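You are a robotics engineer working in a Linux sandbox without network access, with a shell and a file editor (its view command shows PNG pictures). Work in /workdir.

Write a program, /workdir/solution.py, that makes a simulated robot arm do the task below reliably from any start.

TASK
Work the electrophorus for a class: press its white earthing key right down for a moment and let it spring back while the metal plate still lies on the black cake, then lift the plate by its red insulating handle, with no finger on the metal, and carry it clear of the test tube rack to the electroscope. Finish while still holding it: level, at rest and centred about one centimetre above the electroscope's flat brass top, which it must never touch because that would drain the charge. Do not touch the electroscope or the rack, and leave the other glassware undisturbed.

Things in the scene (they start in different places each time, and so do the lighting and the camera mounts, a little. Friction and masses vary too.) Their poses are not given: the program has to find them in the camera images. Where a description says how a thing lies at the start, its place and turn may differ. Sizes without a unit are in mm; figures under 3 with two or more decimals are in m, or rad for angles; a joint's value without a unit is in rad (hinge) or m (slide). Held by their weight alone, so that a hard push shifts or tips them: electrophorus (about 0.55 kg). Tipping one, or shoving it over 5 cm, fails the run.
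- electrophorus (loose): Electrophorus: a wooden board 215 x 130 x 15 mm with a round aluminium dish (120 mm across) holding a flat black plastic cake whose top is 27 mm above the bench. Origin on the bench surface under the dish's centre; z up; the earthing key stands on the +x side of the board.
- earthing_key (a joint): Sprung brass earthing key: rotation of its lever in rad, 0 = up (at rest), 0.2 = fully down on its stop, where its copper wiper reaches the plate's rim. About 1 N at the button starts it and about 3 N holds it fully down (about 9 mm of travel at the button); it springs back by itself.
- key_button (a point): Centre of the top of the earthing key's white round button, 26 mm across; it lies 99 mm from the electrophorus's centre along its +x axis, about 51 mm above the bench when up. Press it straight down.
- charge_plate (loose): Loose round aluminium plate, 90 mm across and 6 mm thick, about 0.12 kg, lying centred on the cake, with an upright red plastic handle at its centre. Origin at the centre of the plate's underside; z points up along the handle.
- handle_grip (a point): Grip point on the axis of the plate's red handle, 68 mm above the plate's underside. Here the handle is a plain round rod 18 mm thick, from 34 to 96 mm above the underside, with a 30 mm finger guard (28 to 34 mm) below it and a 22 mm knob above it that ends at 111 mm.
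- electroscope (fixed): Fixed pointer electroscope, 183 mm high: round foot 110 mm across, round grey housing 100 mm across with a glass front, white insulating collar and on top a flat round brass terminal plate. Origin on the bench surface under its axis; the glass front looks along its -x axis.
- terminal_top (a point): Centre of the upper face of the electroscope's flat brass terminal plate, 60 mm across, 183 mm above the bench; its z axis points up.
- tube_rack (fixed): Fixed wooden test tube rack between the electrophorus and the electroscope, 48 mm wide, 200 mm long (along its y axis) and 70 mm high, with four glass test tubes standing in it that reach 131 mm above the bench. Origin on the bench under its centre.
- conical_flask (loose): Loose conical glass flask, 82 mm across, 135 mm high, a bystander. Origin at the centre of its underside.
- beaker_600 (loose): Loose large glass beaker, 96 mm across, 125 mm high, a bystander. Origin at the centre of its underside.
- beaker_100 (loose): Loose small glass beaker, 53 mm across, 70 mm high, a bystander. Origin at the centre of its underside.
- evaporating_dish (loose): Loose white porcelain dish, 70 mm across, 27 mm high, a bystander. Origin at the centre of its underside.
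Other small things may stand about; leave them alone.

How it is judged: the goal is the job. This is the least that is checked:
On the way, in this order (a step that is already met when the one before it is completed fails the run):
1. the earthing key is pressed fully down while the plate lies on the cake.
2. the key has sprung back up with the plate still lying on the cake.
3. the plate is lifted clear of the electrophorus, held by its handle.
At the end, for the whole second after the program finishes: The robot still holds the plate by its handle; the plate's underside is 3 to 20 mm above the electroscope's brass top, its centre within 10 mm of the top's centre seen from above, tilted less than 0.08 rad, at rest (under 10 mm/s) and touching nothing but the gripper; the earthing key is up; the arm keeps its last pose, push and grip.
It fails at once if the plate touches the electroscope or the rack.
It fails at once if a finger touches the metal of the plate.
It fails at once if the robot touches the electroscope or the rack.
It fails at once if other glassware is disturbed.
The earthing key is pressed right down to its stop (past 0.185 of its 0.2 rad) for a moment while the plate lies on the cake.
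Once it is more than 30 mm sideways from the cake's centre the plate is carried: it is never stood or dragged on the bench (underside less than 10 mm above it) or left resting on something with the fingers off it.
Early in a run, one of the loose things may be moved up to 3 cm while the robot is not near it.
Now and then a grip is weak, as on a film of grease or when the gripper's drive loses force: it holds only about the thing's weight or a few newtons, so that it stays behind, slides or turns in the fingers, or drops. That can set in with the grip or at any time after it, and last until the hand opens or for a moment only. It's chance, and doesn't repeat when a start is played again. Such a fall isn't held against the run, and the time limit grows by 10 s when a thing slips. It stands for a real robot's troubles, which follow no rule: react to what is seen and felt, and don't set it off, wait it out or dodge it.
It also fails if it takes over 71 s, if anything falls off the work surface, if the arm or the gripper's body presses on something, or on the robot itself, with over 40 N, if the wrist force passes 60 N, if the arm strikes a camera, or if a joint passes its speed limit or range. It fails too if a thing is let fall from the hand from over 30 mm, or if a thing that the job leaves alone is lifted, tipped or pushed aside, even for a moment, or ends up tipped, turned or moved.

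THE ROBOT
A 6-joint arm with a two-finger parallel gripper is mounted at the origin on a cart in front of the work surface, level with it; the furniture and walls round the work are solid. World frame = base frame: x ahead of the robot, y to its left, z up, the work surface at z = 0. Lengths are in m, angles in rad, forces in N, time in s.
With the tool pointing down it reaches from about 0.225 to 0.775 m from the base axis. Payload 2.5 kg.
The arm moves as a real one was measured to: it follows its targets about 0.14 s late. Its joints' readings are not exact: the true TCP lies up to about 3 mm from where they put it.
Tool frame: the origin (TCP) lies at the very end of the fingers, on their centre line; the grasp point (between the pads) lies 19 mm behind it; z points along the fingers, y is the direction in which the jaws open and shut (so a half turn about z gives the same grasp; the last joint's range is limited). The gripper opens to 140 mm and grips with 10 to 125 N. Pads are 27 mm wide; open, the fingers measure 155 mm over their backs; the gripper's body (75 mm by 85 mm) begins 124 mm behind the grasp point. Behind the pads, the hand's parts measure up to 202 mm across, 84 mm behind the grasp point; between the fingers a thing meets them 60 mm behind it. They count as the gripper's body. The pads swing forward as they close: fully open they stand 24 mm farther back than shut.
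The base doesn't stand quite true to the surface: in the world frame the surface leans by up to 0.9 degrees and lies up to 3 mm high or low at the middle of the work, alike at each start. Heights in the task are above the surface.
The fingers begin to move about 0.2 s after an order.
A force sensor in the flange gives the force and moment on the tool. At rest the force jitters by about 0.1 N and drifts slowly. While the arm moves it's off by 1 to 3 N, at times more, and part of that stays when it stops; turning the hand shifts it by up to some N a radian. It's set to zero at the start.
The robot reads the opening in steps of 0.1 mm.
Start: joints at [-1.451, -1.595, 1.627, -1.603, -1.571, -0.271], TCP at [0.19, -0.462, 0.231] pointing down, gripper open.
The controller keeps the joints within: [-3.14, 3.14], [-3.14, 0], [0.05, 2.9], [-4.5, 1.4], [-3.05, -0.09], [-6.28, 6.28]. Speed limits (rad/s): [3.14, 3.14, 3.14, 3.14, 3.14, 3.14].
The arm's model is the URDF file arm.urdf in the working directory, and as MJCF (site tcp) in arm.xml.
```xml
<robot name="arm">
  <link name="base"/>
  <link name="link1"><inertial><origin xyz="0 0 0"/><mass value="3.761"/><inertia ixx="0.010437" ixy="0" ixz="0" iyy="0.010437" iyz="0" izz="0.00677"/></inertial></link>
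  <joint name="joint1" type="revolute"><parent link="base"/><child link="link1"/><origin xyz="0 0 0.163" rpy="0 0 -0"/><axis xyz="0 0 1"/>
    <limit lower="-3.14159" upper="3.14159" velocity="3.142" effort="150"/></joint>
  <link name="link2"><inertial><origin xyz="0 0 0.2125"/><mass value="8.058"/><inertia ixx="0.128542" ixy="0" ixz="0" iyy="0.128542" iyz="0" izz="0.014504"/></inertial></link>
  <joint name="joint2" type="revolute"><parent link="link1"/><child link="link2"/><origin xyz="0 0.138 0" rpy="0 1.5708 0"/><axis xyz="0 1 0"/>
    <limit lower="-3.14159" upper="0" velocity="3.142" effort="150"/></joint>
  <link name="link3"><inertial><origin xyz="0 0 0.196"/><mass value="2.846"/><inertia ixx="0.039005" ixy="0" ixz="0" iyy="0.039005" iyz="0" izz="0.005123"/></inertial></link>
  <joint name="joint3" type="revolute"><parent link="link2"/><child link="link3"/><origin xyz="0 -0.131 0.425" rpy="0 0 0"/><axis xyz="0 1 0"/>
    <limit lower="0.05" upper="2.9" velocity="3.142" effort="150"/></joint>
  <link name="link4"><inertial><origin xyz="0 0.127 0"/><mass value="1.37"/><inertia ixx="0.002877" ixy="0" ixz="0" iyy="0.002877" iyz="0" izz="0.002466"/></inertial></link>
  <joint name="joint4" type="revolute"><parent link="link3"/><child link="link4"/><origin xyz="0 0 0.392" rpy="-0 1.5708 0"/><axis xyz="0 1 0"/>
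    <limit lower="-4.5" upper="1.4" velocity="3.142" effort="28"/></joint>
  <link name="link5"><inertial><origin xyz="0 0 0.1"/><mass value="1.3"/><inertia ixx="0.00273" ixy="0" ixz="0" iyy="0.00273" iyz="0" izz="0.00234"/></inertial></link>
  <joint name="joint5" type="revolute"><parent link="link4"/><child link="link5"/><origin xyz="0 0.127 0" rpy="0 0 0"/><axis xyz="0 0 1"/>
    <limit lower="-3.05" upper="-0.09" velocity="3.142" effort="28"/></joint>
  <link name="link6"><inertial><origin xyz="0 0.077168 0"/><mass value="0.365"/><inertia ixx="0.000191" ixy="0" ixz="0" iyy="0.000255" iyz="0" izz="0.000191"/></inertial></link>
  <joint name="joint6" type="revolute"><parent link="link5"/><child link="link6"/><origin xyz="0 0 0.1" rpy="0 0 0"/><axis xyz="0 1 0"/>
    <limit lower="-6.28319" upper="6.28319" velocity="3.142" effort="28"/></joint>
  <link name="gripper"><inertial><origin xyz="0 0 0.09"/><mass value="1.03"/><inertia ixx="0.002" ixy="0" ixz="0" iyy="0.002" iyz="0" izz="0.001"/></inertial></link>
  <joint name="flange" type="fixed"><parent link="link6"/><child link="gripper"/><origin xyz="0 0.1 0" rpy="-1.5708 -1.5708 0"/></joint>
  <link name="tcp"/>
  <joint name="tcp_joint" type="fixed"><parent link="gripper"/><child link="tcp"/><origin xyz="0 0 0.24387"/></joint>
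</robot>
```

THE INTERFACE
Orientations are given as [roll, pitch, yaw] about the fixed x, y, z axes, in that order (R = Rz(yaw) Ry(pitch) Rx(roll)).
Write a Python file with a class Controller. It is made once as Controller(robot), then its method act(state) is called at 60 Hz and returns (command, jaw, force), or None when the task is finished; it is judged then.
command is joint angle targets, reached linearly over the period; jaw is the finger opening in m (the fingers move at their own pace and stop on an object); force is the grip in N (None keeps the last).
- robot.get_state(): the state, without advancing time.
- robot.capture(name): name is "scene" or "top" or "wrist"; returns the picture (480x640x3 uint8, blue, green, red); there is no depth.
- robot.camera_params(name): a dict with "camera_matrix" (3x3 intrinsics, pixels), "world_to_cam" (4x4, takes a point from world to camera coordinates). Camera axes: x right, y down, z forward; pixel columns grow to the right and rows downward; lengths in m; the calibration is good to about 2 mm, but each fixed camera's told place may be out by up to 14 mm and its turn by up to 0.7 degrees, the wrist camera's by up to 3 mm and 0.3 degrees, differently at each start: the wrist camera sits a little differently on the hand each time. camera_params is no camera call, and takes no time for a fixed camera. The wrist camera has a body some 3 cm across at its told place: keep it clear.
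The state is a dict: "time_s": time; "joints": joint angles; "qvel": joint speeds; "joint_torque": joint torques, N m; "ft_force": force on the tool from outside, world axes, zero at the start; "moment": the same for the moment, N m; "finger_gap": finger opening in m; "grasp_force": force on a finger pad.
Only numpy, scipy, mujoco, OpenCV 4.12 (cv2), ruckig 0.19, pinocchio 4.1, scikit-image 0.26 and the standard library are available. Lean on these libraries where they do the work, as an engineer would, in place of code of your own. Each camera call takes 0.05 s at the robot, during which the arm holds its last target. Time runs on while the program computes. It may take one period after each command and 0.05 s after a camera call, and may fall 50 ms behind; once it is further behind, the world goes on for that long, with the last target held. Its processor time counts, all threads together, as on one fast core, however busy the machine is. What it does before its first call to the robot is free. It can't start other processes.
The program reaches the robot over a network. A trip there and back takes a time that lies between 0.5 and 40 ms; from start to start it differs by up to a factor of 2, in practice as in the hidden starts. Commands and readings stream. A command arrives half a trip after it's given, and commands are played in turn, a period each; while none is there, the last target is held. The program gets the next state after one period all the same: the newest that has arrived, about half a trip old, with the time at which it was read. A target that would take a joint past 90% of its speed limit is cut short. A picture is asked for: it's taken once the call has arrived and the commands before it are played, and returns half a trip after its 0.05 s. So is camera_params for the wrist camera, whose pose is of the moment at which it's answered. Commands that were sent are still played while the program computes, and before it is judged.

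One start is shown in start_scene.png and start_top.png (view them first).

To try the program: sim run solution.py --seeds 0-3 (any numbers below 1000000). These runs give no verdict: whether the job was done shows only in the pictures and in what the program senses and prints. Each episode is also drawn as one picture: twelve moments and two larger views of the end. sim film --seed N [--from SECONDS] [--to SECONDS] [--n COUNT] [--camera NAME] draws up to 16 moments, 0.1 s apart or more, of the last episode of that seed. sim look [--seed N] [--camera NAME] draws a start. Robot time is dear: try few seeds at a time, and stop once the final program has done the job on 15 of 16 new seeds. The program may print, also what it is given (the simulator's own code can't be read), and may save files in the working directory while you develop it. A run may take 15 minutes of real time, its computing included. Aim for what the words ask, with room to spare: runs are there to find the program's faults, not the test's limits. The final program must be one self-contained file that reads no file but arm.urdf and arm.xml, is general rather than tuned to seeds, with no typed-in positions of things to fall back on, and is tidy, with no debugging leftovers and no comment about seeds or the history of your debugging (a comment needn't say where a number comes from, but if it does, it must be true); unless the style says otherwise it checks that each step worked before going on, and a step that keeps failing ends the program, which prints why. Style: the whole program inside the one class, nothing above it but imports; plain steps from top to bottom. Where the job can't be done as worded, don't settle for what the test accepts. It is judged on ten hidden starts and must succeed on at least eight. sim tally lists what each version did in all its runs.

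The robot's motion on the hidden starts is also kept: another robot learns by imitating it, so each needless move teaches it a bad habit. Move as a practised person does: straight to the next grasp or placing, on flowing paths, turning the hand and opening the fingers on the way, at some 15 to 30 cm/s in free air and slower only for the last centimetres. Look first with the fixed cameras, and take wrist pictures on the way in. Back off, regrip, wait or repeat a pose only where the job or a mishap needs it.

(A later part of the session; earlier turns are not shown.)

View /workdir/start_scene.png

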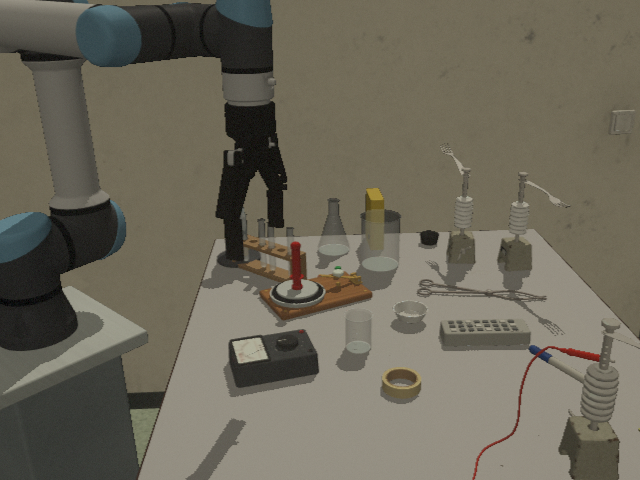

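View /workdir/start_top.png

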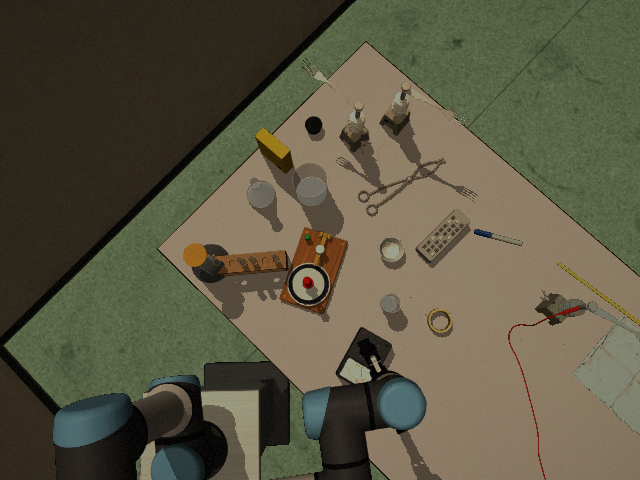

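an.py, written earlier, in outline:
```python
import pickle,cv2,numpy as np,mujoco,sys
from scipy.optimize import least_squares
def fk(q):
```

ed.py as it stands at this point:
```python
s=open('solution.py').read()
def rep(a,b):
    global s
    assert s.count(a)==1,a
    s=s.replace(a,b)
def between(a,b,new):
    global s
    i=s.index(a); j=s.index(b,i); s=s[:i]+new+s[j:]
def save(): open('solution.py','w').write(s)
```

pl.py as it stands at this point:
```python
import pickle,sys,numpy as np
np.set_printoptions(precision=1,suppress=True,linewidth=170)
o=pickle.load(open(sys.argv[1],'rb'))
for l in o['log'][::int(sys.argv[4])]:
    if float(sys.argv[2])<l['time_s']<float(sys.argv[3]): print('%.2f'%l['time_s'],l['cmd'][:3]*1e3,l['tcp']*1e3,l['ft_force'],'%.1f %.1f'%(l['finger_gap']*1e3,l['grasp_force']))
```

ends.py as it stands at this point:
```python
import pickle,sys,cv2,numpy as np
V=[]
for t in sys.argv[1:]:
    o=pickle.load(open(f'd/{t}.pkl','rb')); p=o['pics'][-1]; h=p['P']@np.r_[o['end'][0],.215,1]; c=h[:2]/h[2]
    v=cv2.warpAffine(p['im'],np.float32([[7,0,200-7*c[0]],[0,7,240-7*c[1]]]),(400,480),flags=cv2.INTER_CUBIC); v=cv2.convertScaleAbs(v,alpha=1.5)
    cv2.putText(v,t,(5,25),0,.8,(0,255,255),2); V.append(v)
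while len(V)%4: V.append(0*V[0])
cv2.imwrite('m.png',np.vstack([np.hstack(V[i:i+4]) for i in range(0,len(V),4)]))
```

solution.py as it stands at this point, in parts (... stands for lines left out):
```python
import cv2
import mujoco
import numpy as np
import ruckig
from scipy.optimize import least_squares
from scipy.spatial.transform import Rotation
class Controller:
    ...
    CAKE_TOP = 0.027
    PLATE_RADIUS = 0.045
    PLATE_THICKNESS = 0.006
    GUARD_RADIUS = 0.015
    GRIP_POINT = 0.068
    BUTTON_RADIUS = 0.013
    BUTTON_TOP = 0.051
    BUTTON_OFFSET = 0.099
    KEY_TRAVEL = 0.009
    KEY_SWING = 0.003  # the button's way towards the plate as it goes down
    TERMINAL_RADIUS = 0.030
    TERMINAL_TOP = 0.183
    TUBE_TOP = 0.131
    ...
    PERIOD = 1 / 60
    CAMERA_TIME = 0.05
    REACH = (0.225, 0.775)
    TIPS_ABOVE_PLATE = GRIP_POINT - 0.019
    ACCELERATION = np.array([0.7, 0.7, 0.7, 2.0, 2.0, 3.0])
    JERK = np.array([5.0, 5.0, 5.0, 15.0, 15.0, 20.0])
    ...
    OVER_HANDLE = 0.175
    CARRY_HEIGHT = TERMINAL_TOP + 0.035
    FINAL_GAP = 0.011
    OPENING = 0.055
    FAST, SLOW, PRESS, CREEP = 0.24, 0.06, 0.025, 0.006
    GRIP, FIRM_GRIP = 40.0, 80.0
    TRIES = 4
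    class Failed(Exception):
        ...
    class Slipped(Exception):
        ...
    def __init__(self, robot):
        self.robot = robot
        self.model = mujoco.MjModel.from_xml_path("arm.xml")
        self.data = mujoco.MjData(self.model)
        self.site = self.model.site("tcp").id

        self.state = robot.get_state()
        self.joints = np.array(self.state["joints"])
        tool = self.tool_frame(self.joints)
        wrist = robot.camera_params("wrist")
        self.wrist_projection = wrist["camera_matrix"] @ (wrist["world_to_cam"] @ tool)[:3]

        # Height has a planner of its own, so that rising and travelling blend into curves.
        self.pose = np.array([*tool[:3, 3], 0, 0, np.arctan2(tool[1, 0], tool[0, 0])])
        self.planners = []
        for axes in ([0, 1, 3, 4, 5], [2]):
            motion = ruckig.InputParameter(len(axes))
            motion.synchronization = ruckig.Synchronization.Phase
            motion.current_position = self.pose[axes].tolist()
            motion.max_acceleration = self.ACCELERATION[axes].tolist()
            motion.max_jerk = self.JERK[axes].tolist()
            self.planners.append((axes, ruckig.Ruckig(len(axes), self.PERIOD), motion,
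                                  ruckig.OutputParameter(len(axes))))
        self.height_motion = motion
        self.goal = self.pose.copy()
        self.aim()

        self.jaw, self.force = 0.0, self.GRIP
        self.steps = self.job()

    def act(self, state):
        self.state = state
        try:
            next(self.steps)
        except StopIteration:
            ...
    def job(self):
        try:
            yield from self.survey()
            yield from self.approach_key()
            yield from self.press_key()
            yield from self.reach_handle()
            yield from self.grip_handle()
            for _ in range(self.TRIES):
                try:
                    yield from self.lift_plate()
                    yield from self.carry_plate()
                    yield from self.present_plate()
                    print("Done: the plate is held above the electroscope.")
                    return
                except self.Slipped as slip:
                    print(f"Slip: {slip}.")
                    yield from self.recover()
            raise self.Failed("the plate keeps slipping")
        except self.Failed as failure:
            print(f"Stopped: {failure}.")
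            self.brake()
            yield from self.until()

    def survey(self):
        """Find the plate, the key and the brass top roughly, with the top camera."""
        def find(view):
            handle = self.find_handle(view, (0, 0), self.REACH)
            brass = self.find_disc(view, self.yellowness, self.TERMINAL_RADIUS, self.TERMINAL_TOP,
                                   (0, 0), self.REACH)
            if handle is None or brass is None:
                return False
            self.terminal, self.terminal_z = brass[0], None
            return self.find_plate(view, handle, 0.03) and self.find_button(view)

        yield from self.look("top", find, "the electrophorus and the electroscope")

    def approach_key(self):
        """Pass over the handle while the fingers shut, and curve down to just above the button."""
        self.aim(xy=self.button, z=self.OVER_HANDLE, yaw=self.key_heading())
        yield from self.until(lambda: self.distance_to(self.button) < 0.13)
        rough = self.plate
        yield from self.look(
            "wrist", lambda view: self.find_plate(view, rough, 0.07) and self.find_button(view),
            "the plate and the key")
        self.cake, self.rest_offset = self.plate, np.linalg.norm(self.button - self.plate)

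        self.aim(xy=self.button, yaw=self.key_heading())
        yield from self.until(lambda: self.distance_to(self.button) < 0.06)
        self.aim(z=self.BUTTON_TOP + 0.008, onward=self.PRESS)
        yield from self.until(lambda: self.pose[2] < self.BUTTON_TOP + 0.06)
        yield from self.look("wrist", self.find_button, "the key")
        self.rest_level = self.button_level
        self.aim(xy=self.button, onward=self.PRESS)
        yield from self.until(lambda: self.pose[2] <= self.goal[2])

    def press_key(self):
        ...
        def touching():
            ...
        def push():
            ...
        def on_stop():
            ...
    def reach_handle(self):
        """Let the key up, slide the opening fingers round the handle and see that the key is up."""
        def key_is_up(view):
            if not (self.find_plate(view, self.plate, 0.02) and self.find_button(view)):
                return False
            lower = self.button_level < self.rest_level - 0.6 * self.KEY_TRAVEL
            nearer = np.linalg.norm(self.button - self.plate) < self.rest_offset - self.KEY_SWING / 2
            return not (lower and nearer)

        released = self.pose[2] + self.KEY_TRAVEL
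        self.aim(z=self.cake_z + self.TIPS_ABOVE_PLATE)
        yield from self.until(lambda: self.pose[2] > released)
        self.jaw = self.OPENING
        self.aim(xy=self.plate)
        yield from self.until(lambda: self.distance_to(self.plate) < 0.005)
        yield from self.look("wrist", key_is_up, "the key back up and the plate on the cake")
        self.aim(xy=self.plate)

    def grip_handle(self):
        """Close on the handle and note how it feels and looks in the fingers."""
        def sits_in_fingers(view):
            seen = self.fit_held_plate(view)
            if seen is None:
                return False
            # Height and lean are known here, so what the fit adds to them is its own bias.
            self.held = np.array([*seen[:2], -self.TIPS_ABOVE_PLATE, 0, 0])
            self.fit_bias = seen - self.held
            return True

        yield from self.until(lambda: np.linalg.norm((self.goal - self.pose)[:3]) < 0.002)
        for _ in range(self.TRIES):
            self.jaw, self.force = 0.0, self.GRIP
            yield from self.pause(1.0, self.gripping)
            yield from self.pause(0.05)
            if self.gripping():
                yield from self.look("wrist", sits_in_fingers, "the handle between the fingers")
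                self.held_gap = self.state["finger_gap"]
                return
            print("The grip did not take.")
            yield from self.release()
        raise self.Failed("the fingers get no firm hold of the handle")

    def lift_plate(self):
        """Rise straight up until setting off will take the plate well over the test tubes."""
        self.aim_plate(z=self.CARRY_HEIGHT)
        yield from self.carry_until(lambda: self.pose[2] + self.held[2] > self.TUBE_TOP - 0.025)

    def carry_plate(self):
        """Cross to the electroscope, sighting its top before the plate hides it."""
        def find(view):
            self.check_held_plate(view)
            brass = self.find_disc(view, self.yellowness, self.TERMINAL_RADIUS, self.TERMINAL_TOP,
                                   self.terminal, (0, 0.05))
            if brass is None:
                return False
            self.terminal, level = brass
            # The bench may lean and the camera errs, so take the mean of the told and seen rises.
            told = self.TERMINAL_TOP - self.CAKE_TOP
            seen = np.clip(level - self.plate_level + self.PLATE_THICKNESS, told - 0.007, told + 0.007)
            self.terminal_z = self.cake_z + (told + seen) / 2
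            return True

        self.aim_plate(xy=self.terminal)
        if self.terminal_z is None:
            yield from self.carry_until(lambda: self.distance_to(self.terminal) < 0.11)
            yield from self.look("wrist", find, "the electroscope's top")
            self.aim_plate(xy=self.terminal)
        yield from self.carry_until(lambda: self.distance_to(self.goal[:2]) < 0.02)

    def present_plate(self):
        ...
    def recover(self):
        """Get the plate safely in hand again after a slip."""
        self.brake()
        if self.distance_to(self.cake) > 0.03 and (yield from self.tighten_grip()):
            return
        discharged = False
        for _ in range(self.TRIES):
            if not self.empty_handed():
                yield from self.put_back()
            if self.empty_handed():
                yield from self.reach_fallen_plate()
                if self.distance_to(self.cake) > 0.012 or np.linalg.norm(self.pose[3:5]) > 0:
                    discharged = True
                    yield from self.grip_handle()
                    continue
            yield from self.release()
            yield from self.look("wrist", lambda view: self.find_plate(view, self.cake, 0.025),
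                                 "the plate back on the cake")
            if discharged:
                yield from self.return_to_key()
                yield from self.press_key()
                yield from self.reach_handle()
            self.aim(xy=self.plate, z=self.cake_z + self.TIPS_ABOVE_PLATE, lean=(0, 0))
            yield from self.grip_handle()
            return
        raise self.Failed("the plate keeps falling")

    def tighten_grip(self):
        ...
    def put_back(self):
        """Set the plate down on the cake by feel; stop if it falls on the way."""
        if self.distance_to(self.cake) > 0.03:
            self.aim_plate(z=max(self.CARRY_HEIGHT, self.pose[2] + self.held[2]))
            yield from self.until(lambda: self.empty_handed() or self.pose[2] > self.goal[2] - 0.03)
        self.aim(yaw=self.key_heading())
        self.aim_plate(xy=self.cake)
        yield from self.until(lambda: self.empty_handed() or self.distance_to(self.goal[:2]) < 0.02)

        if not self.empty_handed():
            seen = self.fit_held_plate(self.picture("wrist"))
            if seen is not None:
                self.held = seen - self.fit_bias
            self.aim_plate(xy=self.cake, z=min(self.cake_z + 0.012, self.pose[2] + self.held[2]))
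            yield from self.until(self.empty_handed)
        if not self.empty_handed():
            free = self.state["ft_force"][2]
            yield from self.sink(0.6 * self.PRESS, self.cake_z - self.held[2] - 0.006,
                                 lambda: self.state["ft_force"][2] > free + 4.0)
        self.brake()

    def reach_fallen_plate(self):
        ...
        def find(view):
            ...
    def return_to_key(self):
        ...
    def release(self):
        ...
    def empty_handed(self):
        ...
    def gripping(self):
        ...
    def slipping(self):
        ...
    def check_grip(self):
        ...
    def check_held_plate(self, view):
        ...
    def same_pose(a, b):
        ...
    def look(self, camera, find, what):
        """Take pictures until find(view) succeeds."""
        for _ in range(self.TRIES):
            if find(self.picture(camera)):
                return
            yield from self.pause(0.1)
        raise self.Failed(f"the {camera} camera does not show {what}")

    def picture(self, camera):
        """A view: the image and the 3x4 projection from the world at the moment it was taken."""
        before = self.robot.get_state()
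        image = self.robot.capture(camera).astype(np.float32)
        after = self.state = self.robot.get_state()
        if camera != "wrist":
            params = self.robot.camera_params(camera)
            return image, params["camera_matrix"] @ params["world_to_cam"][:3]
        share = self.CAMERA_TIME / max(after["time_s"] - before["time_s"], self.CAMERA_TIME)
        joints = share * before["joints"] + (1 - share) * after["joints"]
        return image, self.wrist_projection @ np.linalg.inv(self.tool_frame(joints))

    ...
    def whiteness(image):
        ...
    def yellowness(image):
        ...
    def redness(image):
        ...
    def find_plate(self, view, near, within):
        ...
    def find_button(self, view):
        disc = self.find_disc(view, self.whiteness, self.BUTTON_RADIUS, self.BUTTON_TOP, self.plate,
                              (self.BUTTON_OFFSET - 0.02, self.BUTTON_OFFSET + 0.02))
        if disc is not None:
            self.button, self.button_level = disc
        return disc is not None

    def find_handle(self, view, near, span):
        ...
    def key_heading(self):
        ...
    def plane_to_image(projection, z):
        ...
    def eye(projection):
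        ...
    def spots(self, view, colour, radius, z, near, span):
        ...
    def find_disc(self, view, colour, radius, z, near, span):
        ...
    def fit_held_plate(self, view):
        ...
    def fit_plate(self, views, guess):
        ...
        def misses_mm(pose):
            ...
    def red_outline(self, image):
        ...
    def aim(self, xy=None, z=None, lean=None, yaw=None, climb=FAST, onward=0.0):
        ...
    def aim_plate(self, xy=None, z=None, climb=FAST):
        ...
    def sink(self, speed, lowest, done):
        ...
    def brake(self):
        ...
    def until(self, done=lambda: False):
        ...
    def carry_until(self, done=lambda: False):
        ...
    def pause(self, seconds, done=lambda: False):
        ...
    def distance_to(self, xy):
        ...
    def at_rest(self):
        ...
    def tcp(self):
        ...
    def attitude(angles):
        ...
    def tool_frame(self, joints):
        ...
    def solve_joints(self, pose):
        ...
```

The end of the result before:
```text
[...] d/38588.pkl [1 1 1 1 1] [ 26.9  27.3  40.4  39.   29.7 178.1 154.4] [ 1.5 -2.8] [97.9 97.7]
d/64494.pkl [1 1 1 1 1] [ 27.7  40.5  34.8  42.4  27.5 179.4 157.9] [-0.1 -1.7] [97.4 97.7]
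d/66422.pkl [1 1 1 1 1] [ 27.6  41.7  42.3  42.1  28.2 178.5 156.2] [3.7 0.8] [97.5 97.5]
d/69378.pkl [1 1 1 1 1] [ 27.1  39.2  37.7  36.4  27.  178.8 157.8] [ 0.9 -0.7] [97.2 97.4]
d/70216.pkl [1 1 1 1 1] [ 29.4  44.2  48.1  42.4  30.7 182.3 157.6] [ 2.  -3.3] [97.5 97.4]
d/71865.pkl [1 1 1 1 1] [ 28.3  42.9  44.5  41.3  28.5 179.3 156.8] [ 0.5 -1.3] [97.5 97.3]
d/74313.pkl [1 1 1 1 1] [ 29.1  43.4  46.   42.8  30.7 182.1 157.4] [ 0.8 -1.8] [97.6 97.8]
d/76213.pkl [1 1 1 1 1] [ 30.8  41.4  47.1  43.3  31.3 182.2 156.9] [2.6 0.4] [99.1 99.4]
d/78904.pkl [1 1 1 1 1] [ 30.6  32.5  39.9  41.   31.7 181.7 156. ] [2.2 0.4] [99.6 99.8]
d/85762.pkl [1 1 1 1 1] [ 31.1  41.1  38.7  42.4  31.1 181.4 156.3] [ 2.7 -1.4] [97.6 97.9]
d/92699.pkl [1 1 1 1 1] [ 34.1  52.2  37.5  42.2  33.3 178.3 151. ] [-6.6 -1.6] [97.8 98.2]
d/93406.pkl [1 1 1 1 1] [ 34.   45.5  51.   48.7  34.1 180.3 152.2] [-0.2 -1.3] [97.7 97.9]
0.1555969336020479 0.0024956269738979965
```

```bash
cd /workdir; cat > off2.py <<'E'
import glob,pickle,numpy as np,time
from solution import Controller as C
from an import fk
np.set_printoptions(precision=1,suppress=True,linewidth=200)
for fn in sorted(glob.glob('d/[0-9]*.pkl')):
    o=pickle.load(open(fn,'rb')); c=C.__new__(C); P=o['pics']
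    if '92699' in fn: P.pop(2)
    V=[(p['im'].astype('f4'),p['P']) for p in P]
    vel=[(fk(p['b']['joints'])-fk(p['a']['joints']))[:2,3]/(p['b']['time_s']-p['a']['time_s']) for p in P]
    c.picture=lambda n:V[0]; list(c.survey()); c.find_plate(V[1],c.plate,.07); B={}
    for k in (1,3,4,-3): B[k]=c.button if c.find_button(V[k]) else np.full(2,np.nan)
    print(fn,np.array([(B[k]-B[4])@vel[k]/(vel[k]@vel[k]) for k in (1,3,-3)])*1e3,(B[-3]-B[4])*1e3,np.array([P[k]['b']['time_s']-P[k]['a']['time_s'] for k in (1,3,-3)])*1e3)
E
python3 off2.py
```

```text
d/02414.pkl [-15.6  -2.5  -3. ] [ 0.6 -1. ] [66.7 66.7 58.4]
d/02963.pkl [-9.1 -1.7 -0.1] [ 0.3 -0.1] [58.4 58.3 58.3]
d/04353.pkl [-5.2  2.1  5.9] [0.9 1.1] [58.3 58.3 58.3]
d/16358.pkl [-9.7 -1.1  6.4] [0.9 1.2] [58.3 58.3 58.4]
d/18332.pkl [ 2.2  3.4 12.8] [1.7 2.8] [66.7 58.3 66.7]
d/18869.pkl [-5.  -1.   1.8] [ 1.2 -0.1] [66.7 58.3 58.3]
d/20818.pkl [-1.   5.7 15. ] [2.2 2.9] [66.7 66.7 66.6]
d/38588.pkl [0.2 2.  8.4] [0.8 1.8] [66.7 58.3 58.3]
d/64494.pkl [-2.   6.2 15.3] [1.3 3.4] [66.7 66.7 66.7]
d/66422.pkl [-15.5  -1.7  12.6] [1.3 2.7] [58.3 58.3 66.7]
d/69378.pkl [-5.9  4.9 18.5] [2.4 3.8] [66.6 66.7 66.7]
d/70216.pkl [-7.7  6.2 21.9] [2.4 4.6] [66.6 66.7 66.7]
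d/71865.pkl [ 1.6 -3.2 12.1] [1.7 2.6] [66.7 58.4 58.3]
d/74313.pkl [-2.  -1.7 12.7] [1.6 2.7] [66.6 58.3 66.6]
d/76213.pkl [-11.1  -1.7   5. ] [0.2 1.2] [66.7 66.7 66.7]
d/78904.pkl [-10.    0.2  -1.4] [-0.  -0.3] [58.4 58.3 58.4]
d/85762.pkl [-10.8  -1.7   2.8] [1.  0.3] [66.7 66.7 66.6]
d/92699.pkl [17.3 18.2 23.9] [1.5 5.4] [66.7 66.6 66.7]
d/93406.pkl [ 1.3  4.2 15.6] [1.6 3.3] [58.4 58.3 66.7]
```

```bash
cd /workdir; python3 - <<'E'
from ed import *
rep('''            yield from self.grip_handle()
            for _ in range(self.TRIES):
                try''','''            view_at_rest = yield from self.grip_handle()
            self.measure_blur_lag(view_at_rest)
            for _ in range(self.TRIES):
                try''')
rep("        self.rest_level = self.button_level\n","")
between("            if not (self.find_plate(view, self.plate, 0.02)","        released =",'''            return (self.find_plate(view, self.plate, 0.02) and self.find_button(view)
                    and np.linalg.norm(self.button - self.plate) > rest_offset - self.KEY_SWING / 2)

        rest_offset = np.linalg.norm(self.button - self.plate)
''')
rep("        self.cake, self.rest_offset = self.plate, np.linalg.norm(self.button - self.plate)\n","        self.cake, to_plate = self.plate, self.plate - self.button\n")
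rep('''self.find_button, "the key")
''','''self.find_button, "the key")
        self.plate = self.button + to_plate
''')
rep("self.button, self.button_level = disc","self.button = disc[0]")
rep('''                yield from self.look("wrist", sits_in_fingers, "the handle between the fingers")
                self.held_gap = self.state["finger_gap"]
                return
''','''                self.held_gap = self.state["finger_gap"]
                return (yield from self.look("wrist", sits_in_fingers, "the handle in the fingers"))
''')
rep("note how it feels and looks in the fingers.","note how it sits in the fingers; returns the view of it.")
rep('''    def lift_plate(self):''','''    def measure_blur_lag(self, view_at_rest):
        """Blur makes a picture seem older: compare the button as seen on the move and at rest."""
        on_the_move, velocity = self.button, self.reach_velocity
        if np.linalg.norm(velocity) > 0.08 and self.find_button(view_at_rest):
            lag = (on_the_move - self.button) @ velocity / (velocity @ velocity)
            self.blur_lag = np.clip(lag, 0, 0.03)

    def lift_plate(self):''')
rep('''"the key back up and the plate on the cake")
''','''"the key back up and the plate on the cake")
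        self.reach_velocity = self.picture_velocity
''')
rep('''find(view) succeeds."""
        for _ in range(self.TRIES):
            if find(self.picture(camera)):
                return
''','''find(view) succeeds; returns that view."""
        for _ in range(self.TRIES):
            view = self.picture(camera)
            if find(view):
                return view
''')
between("        share = self.CAMERA_TIME","        joints = share",'''        took = max(after["time_s"] - before["time_s"], self.CAMERA_TIME)
        self.picture_velocity = (self.tcp() - self.tool_frame(before["joints"])[:3, 3])[:2] / took
        share = (self.CAMERA_TIME + self.blur_lag) / took
''')
rep("        self.jaw, self.force = 0.0, self.GRIP\n        self.steps","        self.jaw, self.force = 0.0, self.GRIP\n        self.blur_lag = 0.0\n        self.steps")
rep("told - 0.007, told + 0.007","told - 0.005, told + 0.005")
rep("self.distance_to(self.terminal) < 0.11","self.distance_to(self.terminal) < 0.10")
rep('''            yield from self.look("wrist", lambda view: self.find_plate(view, self.cake, 0.025),
                                 "the plate back on the cake")''','''            yield from self.look(
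                "wrist", lambda view: self.find_plate(view, self.cake, 0.025) and self.find_button(view),
                "the plate back on the cake")''')
rep("self.cake_z - self.held[2] - 0.006","self.cake_z - self.held[2] - 0.004")
save()
E
cat > inj.txt <<'E'
    t0=None; over=False
    def meddle(s,c):
        q,j,f=c; t=s.state['time_s']
        if s.t0 is None and hasattr(s,'held') and WHEN(s): s.t0=t; print('INJECT',t)
        if s.t0 is not None and not s.over:
            if j>0 or t>s.t0+DUR: s.over=True
            else: return q,JAW,10
        return c
E
mk(){ (cat solution.py wrap.txt inj.txt; echo "WHEN=lambda s:$2; DUR=$3; JAW=$4" | tr ';' '\n' | sed 's/^ //') > $1; }
mk ia.py 's.distance_to(s.cake)>.12' 99 0; mk ib.py 's.pose[2]>.078' .4 .03; mk ic.py 's.distance_to(s.cake)>.12' .05 .0225
for p in ia ib ic; do sim run $p.py --seeds 15; cp d/92699.pkl d/$p.pkl; done
```

```text
seed 15: ran (10.12 s, 0.05 s of it while the program computed)
  peaks (forces smoothed over 0.04 s; joint_speed as a share of its limit): {'wrist_N': 13.39, 'joint_speed': 0.19}
  printed:
    log 92699
    0.07 disc 0.03 [554.5 -77.5 167.7]
    0.07 disc 0.045 [ 450.9 -418.1   -0.6]
    0.07 disc 0.013 [ 548.1 -426.2  -75.9]
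    1.39 disc 0.045 [ 456.3 -422.4   34.1]
    1.39 disc 0.013 [ 553.7 -430.1   52. ]
    2.28 disc 0.013 [ 549.8 -432.3   37.1]
    4.88 disc 0.045 [ 449.6 -424.    33.3]
    4.88 disc 0.013 [ 547.4 -433.    42.5]
    5.50 fit [ -0.1   1.  -57.4   3.2 -30.2] 19.7
    5.50 disc 0.013 [ 550.  -433.2   41.6]
    INJECT 6.8167
    7.47 fit [  0.2   0.7 -56.1  -1.4 -26.5] 19.7
    7.47 disc 0.03 [553.1 -84.5 178.5]
    8.76 fit [  0.1   0.7 -56.5  -1.2 -27.9] 19.7
    Done: the plate is held above the electroscope.
    cake_z 0.027198594798624232 term_z 0.18076731183010203 [553.  -85.5 240.8]
seed 15 drawn, picture: /workdir/pics/film_24_15.png
1 run
seed 15: ran (23.58 s, 0.05 s of it while the program computed)
  peaks (forces smoothed over 0.04 s; joint_speed as a share of its limit): {'wrist_N': 22.75, 'joint_speed': 0.19}
  printed:
    log 92699
    0.07 disc 0.03 [554.5 -77.5 167.7]
    0.07 disc 0.045 [ 450.9 -418.1   -0.6]
    0.07 disc 0.013 [ 548.1 -426.2  -75.9]
    1.39 disc 0.045 [ 456.3 -422.4   34.1]
    1.39 disc 0.013 [ 553.7 -430.1   52. ]
    2.28 disc 0.013 [ 549.8 -432.3   37.1]
    4.88 disc 0.045 [ 449.6 -424.    33.3]
    4.88 disc 0.013 [ 547.4 -433.    42.5]
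    5.50 fit [ -0.1   1.  -57.4   3.2 -30.2] 19.7
    5.50 disc 0.013 [ 550.  -433.2   41.6]
    INJECT 5.6167
    Slip: the fingers felt the grip give.
    5.89 fit [  0.1   0.9 -55.8   1.  -25.1] 29.6
    The plate is out of the hand.
    8.62 fit [ 451.7 -424.3   25.3    9.1   -5. ] 55.0
    11.35 fit [ -2.6   0.9 -55.5   0.9 -29.5] 19.8
    11.42 fit [ -2.7   1.  -55.6   2.1 -29.3] 19.8
    12.40 disc 0.045 [ 459.9 -422.1   30.2]
    12.40 disc 0.013 [ 550.1 -433.1   41.5]
    15.84 disc 0.045 None
    16.01 disc 0.045 [ 461.7 -422.3   30.6]
    16.01 disc 0.013 [ 552.  -433.5   40.2]
    16.49 fit [ -2.6   1.  -58.8   1.8 -35.7] 19.7
    Slip: the fingers felt the grip give.
    16.70 fit [ -2.8   1.  -59.9   2.1 -40. ] 20.9
    18.42 disc 0.045 [ 461.8 -421.7   30.1]
    18.42 disc 0.013 [ 552.1 -433.5   41.4]
    19.07 fit [ -3.    1.1 -59.8   2.1 -41.2] 19.7
    21.01 fit [ -3.3   0.8 -60.2   1.  -33.7] 19.7
    21.01 disc 0.03 [553.1 -84.3 177.9]
    22.23 fit [ -3.4   0.8 -60.8   0.7 -36.8] 19.7
    Done: the plate is held above the electroscope.
    cake_z 0.02836438789510397 term_z 0.18325387689436695 [555.9 -85.8 243.2]
seed 15 drawn, picture: /workdir/pics/film_25_15.png
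1 run
seed 15: ran (10.93 s, 0.05 s of it while the program computed)
  peaks (forces smoothed over 0.04 s; joint_speed as a share of its limit): {'wrist_N': 13.39, 'joint_speed': 0.19}
  printed:
    log 92699
    0.07 disc 0.03 [554.5 -77.5 167.7]
    0.07 disc 0.045 [ 450.9 -418.1   -0.6]
    0.07 disc 0.013 [ 548.1 -426.2  -75.9]
    1.39 disc 0.045 [ 456.3 -422.4   34.1]
    1.39 disc 0.013 [ 553.7 -430.1   52. ]
    2.28 disc 0.013 [ 549.8 -432.3   37.1]
    4.88 disc 0.045 [ 449.6 -424.    33.3]
    4.88 disc 0.013 [ 547.4 -433.    42.5]
    5.50 fit [ -0.1   1.  -57.4   3.2 -30.2] 19.7
    5.50 disc 0.013 [ 550.  -433.2   41.6]
    INJECT 6.8167
    Slip: the fingers felt the grip give.
    7.54 fit [  0.2   1.3 -80.9   4.6 -35.5] 19.3
    7.86 fit [  0.    1.4 -81.9   6.  -38.2] 19.3
    8.31 fit [  0.2   1.3 -81.3   6.  -37. ] 19.3
    8.31 disc 0.03 [553.5 -82.6 179.9]
    9.57 fit [  0.1   1.1 -82.4   2.5 -42.2] 19.3
    Done: the plate is held above the electroscope.
    cake_z 0.027198594798624232 term_z 0.1815055093344966 [553.8 -83.8 265.5]
seed 15 drawn, picture: /workdir/pics/film_26_15.png
1 run
```

```bash
cd /workdir; python3 pl.py d/ib.pkl 5.6 18.6 8; python3 ends.py ia ib ic 20818
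```

View /workdir/m.png

```text
5.72 [ 449.6 -424.    86.1] [ 449.5 -423.8   77.1] [-3.5 -1.  -1.1] 19.7 38.8
5.91 [ 449.7 -424.   107.5] [ 449.6 -423.9   91.4] [-3.9 -1.3  0.1] 29.8 0.0
6.04 [ 452.6 -423.7  137.6] [ 449.7 -423.7  106. ] [-4.5  0.9 -1.1] 30.0 0.0
6.17 [ 455.8 -423.3  165.3] [ 452.3 -423.9  132.1] [-4.  -0.6  1.3] 30.0 0.0
6.31 [ 455.8 -423.3  181.8] [ 455.2 -423.8  159.3] [-3.4 -0.8  2.1] 13.9 0.0
6.44 [ 455.8 -423.3  186.6] [ 455.9 -423.7  177.7] [-4.  -0.9  1.2] 0.0 0.0
6.58 [ 455.8 -423.3  186.6] [ 456.  -423.5  185. ] [-4.  -0.2  0.2] 4.1 0.0
6.71 [ 455.8 -423.3  186.6] [ 455.9 -423.4  186.4] [-3.7 -0.5  0.3] 37.0 0.0
6.84 [ 455.4 -423.3  187.1] [ 455.9 -423.4  186.6] [-3.6 -0.2  0.1] 55.0 0.0
6.97 [ 447.7 -422.6  194.7] [ 455.1 -423.3  187.3] [-3.3  0.1 -0.3] 55.0 0.0
7.11 [ 428.  -420.9  212.4] [ 448.3 -422.6  193.7] [-2.1 -0.4 -0.3] 55.0 0.0
7.24 [ 401.  -418.6  229.9] [ 431.  -421.3  209.1] [-1.9 -0.8  0.2] 55.0 0.0
7.38 [ 378.3 -416.6  237.5] [ 406.3 -419.4  226.2] [-2.7 -1.5  1.4] 55.0 0.0
7.51 [ 367.4 -415.7  238. ] [ 383.6 -417.4  235.5] [-3.7  0.4  0.4] 55.0 0.0
7.64 [ 365.9 -415.5  238. ] [ 370.6 -416.1  237.8] [-4.1 -0.9 -0.2] 55.0 0.0
7.84 [ 366.9 -417.5  238. ] [ 366.2 -415.6  238. ] [-3.3 -0.5  0.6] 55.0 0.0
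7.97 [ 373.1 -429.6  238. ] [ 367.1 -417.7  238. ] [-4.5  0.7 -0.2] 55.0 0.0
8.11 [ 384.8 -452.3  238. ] [ 372.5 -428.2  238.3] [-5.6  2.3  0.3] 55.0 0.0
8.24 [ 396.8 -475.8  238. ] [ 382.8 -448.3  238.4] [-3.8  0.5  0.5] 55.0 0.0
8.38 [ 403.9 -489.6  238. ] [ 394.2 -470.7  238.2] [-4.8 -1.3 -0.2] 55.0 0.0
8.51 [ 405.4 -492.4  238. ] [ 401.9 -485.9  237.9] [-3.1 -1.4  0.9] 55.0 0.0
8.71 [ 405.9 -491.6  238. ] [ 405.1 -492.   237.9] [-3.9  0.3  0.3] 55.0 0.0
8.84 [ 412.1 -482.5  238. ] [ 406.1 -491.2  237.9] [-4.5 -0.5  0.4] 55.0 0.0
8.97 [ 425.8 -462.4  238. ] [ 411.4 -483.5  237.8] [-4.9 -1.2  0.6] 55.0 0.0
9.11 [ 440.9 -440.2  238. ] [ 423.5 -466.   237.9] [-2.6 -1.   0.1] 55.0 0.0
9.24 [ 449.8 -426.9  237.8] [ 437.8 -445.   238. ] [-3.6 -0.8  0.6] 55.0 0.0
9.38 [ 451.7 -424.3  231.5] [ 447.6 -430.5  237.6] [-4.1  0.7  0.6] 55.0 0.0
9.51 [ 451.7 -424.3  216.7] [ 451.1 -425.5  232.3] [-3.8 -0.4  1.9] 55.0 0.0
9.64 [ 451.7 -424.3  200.7] [ 451.7 -424.6  219.4] [-4.9 -0.2  1.3] 55.0 0.0
9.78 [ 451.7 -424.3  184.7] [ 451.7 -424.4  203.9] [-3.6 -1.8  0.1] 55.0 0.0
9.91 [ 451.7 -424.3  168.7] [ 451.7 -424.4  187.9] [-3.2  0.4  1.5] 55.0 0.0
10.04 [ 451.7 -424.3  152.7] [ 451.7 -424.4  171.9] [-2.5  0.1  1.2] 55.0 0.0
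10.18 [ 451.7 -424.3  136.7] [ 451.7 -424.4  155.9] [-3.8 -1.6  0.3] 55.0 0.0
10.31 [ 451.7 -424.3  120.7] [ 451.7 -424.4  139.9] [-4.6 -0.3  0.6] 55.0 0.0
10.44 [ 451.7 -424.3  104.7] [ 451.7 -424.4  123.9] [-3.8 -0.5  1.4] 55.0 0.0
10.57 [ 451.7 -424.3   88.7] [ 451.7 -424.5  107.9] [-3.7  0.1  1.8] 55.0 0.0
10.71 [ 451.7 -424.3   76.7] [ 451.7 -424.4   92.1] [-2.9 -0.4  0.6] 55.0 0.0
10.84 [ 451.7 -424.3   74.3] [ 451.6 -424.2   79.7] [-3.4 -0.2  1.1] 55.0 0.0
10.97 [ 451.7 -424.3   74.3] [ 451.6 -424.2   75.2] [-4.5 -0.2  0.5] 55.0 0.0
11.11 [ 451.7 -424.3   74.3] [ 451.7 -424.3   74.5] [-4.1 -0.4  1. ] 51.0 0.0
11.24 [ 451.7 -424.3   74.3] [ 451.6 -424.4   74.3] [-3.8  0.7  0.7] 19.8 38.9
11.50 [ 452.5 -424.2   74.3] [ 451.7 -424.3   74.3] [-3.9 -0.8  1. ] 19.8 38.8
11.63 [ 457.3 -423.7   74.3] [ 452.6 -424.2   74.3] [-4.6 -0.6  1.5] 19.8 38.8
11.77 [ 458.8 -423.5   74.3] [ 456.3 -423.9   74.4] [-3.8 -1.   1.5] 19.8 38.9
11.90 [ 458.8 -423.5   73.1] [ 458.4 -423.6   74.3] [-4.4 -0.8  2.3] 19.8 38.9
12.03 [ 458.8 -423.5   71.4] [ 458.9 -424.    73.9] [-6.8 -0.1 13. ] 19.8 39.7
12.17 [ 458.8 -423.5   71.3] [ 459.4 -424.5   73.7] [-7.6  1.9 23.6] 19.8 40.3
12.30 [ 458.8 -423.5   71.3] [ 458.8 -423.5   71.6] [-3.9 -0.6  0.7] 44.2 0.0
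12.50 [ 460.2 -423.7   71.3] [ 458.9 -423.5   71.3] [-3.7 -0.3  0.8] 55.0 0.0
12.63 [ 470.7 -424.8   71.3] [ 460.4 -423.6   71.3] [-4.5 -0.6  0.9] 55.0 0.0
12.77 [ 493.2 -427.1   71.3] [ 469.6 -424.7   71.4] [-4.5  0.7 -0.1] 55.0 0.0
12.90 [ 520.5 -430.    71.3] [ 489.5 -427.    71.5] [-4.2 -0.7 -0.8] 55.0 0.0
13.03 [ 541.1 -432.2   71.3] [ 514.9 -429.8   71.5] [-2.9 -0.6  1.1] 43.0 0.0
13.17 [ 549.5 -433.1   71.3] [ 536.1 -431.8   71.4] [-2.8 -0.9  1.7] 9.8 0.0
13.30 [ 550.1 -433.1   71.3] [ 546.8 -432.8   71.3] [-2.5 -0.7  0.2] 0.0 0.0
13.43 [ 550.1 -433.1   67.9] [ 549.6 -433.1   71.1] [-4.  -0.6  0.7] 0.0 0.0
13.57 [ 550.1 -433.1   61.4] [ 550.1 -433.2   68.4] [-4.7 -0.8  0.1] 0.0 0.0
13.70 [ 550.1 -433.1   60.2] [ 550.1 -433.1   62.9] [-4.  -1.5 -0.5] 0.0 0.0
13.83 [ 550.1 -433.1   58.2] [ 550.1 -433.1   60.5] [-3.3 -0.9  0.8] 0.0 0.0
13.97 [ 550.1 -433.1   54.9] [ 550.2 -433.2   58.6] [-4.1 -0.   0.2] 0.0 0.0
14.10 [ 550.1 -433.1   51.5] [ 550.1 -433.2   55.5] [-4.1 -0.3 -0.1] 0.0 0.0
14.23 [ 550.1 -433.1   48.2] [ 550.2 -433.2   52.2] [-3.7 -0.7  1.2] 0.0 0.0
14.37 [ 549.4 -433.    44.9] [ 550.  -433.2   49. ] [-5.4  0.1  4. ] -0.0 1.4
14.50 [ 547.4 -432.8   42.6] [ 549.2 -433.3   45.8] [-5.7 -0.3  4.1] -0.0 1.6
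14.63 [ 547.4 -432.8   41.8] [ 548.  -433.2   43.7] [-3.8  0.6  9.3] -0.0 4.3
14.77 [ 547.4 -432.8   41.8] [ 548.  -433.3   43.4] [-4.8  1.9 14.2] -0.0 6.8
14.90 [ 547.4 -432.8   41.9] [ 548.  -433.3   43.4] [-5.1  2.3 15.1] -0.0 7.2
15.03 [ 547.4 -432.8   46.9] [ 548.  -433.2   43.5] [-3.8  1.3 11.2] -0.0 5.3
15.17 [ 546.9 -432.7   60.8] [ 547.5 -432.8   46.7] [-3.2  0.4 -0.1] 0.0 0.2
15.30 [ 539.3 -431.8   73.8] [ 546.6 -432.7   58.2] [-2.4 -1.4 -0.2] 0.0 0.0
15.43 [ 519.6 -429.4   77.3] [ 540.  -432.    70.7] [-2.2 -1.3  3.2] 28.6 0.0
15.57 [ 493.  -426.2   77.4] [ 522.8 -430.    76.2] [-2.8 -1.   0.7] 54.8 0.0
15.70 [ 471.1 -423.5   77.4] [ 498.2 -427.    77.3] [-3.1 -0.4 -0.9] 55.0 0.0
15.89 [ 461.1 -422.3   77.4] [ 470.2 -423.6   77.5] [-3.7  0.7  0.7] 55.0 0.0
16.09 [ 460.6 -422.2   77.4] [ 461.4 -422.4   77.5] [-3.5  0.   0.8] 55.0 0.0
16.23 [ 461.7 -422.3   77.4] [ 460.8 -422.3   77.4] [-3.1 -0.3  0.2] 54.1 0.0
16.36 [ 461.7 -422.3   77.4] [ 461.5 -422.3   77.3] [-3.1 -0.8  0.7] 22.3 0.1
16.56 [ 461.7 -422.3   77.8] [ 461.7 -422.3   77.4] [-3.7 -0.7 -0.4] 19.7 39.5
16.75 [ 461.6 -422.3   85.2] [ 461.7 -422.2   79. ] [-3.7 -0.3  0. ] 21.0 4.5
16.88 [ 460.2 -423.1   98.7] [ 461.4 -422.3   84.4] [-3.1 -0.9 -1.1] 21.0 4.2
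17.02 [ 459.1 -423.7  107. ] [ 460.4 -423.    96. ] [-3.2 -0.3  1.2] 21.0 3.7
17.15 [ 459.1 -423.7  103.3] [ 459.5 -423.7  104.7] [-3.1 -0.1  0.9] 21.0 3.4
17.28 [ 459.1 -423.7   91.1] [ 459.3 -423.8  103.3] [-4.4  0.1  0.8] 20.9 4.4
17.42 [ 459.1 -423.7   81.5] [ 459.2 -423.8   93.4] [-4.8 -1.2  0.9] 20.9 4.9
17.55 [ 459.1 -423.7   80.2] [ 459.1 -423.7   83.9] [-3.4 -0.7 -0. ] 20.9 5.4
17.68 [ 459.1 -423.7   79. ] [ 459.1 -423.7   80.8] [-3.7  0.   1.3] 20.9 4.9
17.82 [ 459.1 -423.7   77. ] [ 459.1 -423.7   79.3] [-3.4 -0.1  1.3] 20.9 4.4
17.95 [ 459.1 -423.7   75. ] [ 459.1 -423.7   77.4] [-3.4  0.1  1.6] 21.0 4.4
18.08 [ 459.1 -423.7   73.7] [ 459.1 -423.7   75.4] [-4.   0.1  1.8] 21.0 4.4
18.22 [ 459.1 -423.7   73.7] [ 459.1 -423.7   74.1] [-3.3 -0.5  1.4] 21.6 0.0
18.35 [ 459.1 -423.7   73.7] [ 459.1 -423.7   73.7] [-3.6 -0.5  1.4] 53.1 0.0
18.55 [ 460.9 -422.4   75.7] [ 459.2 -423.6   73.7] [-3.6 -0.4  1.1] 55.0 0.0
```

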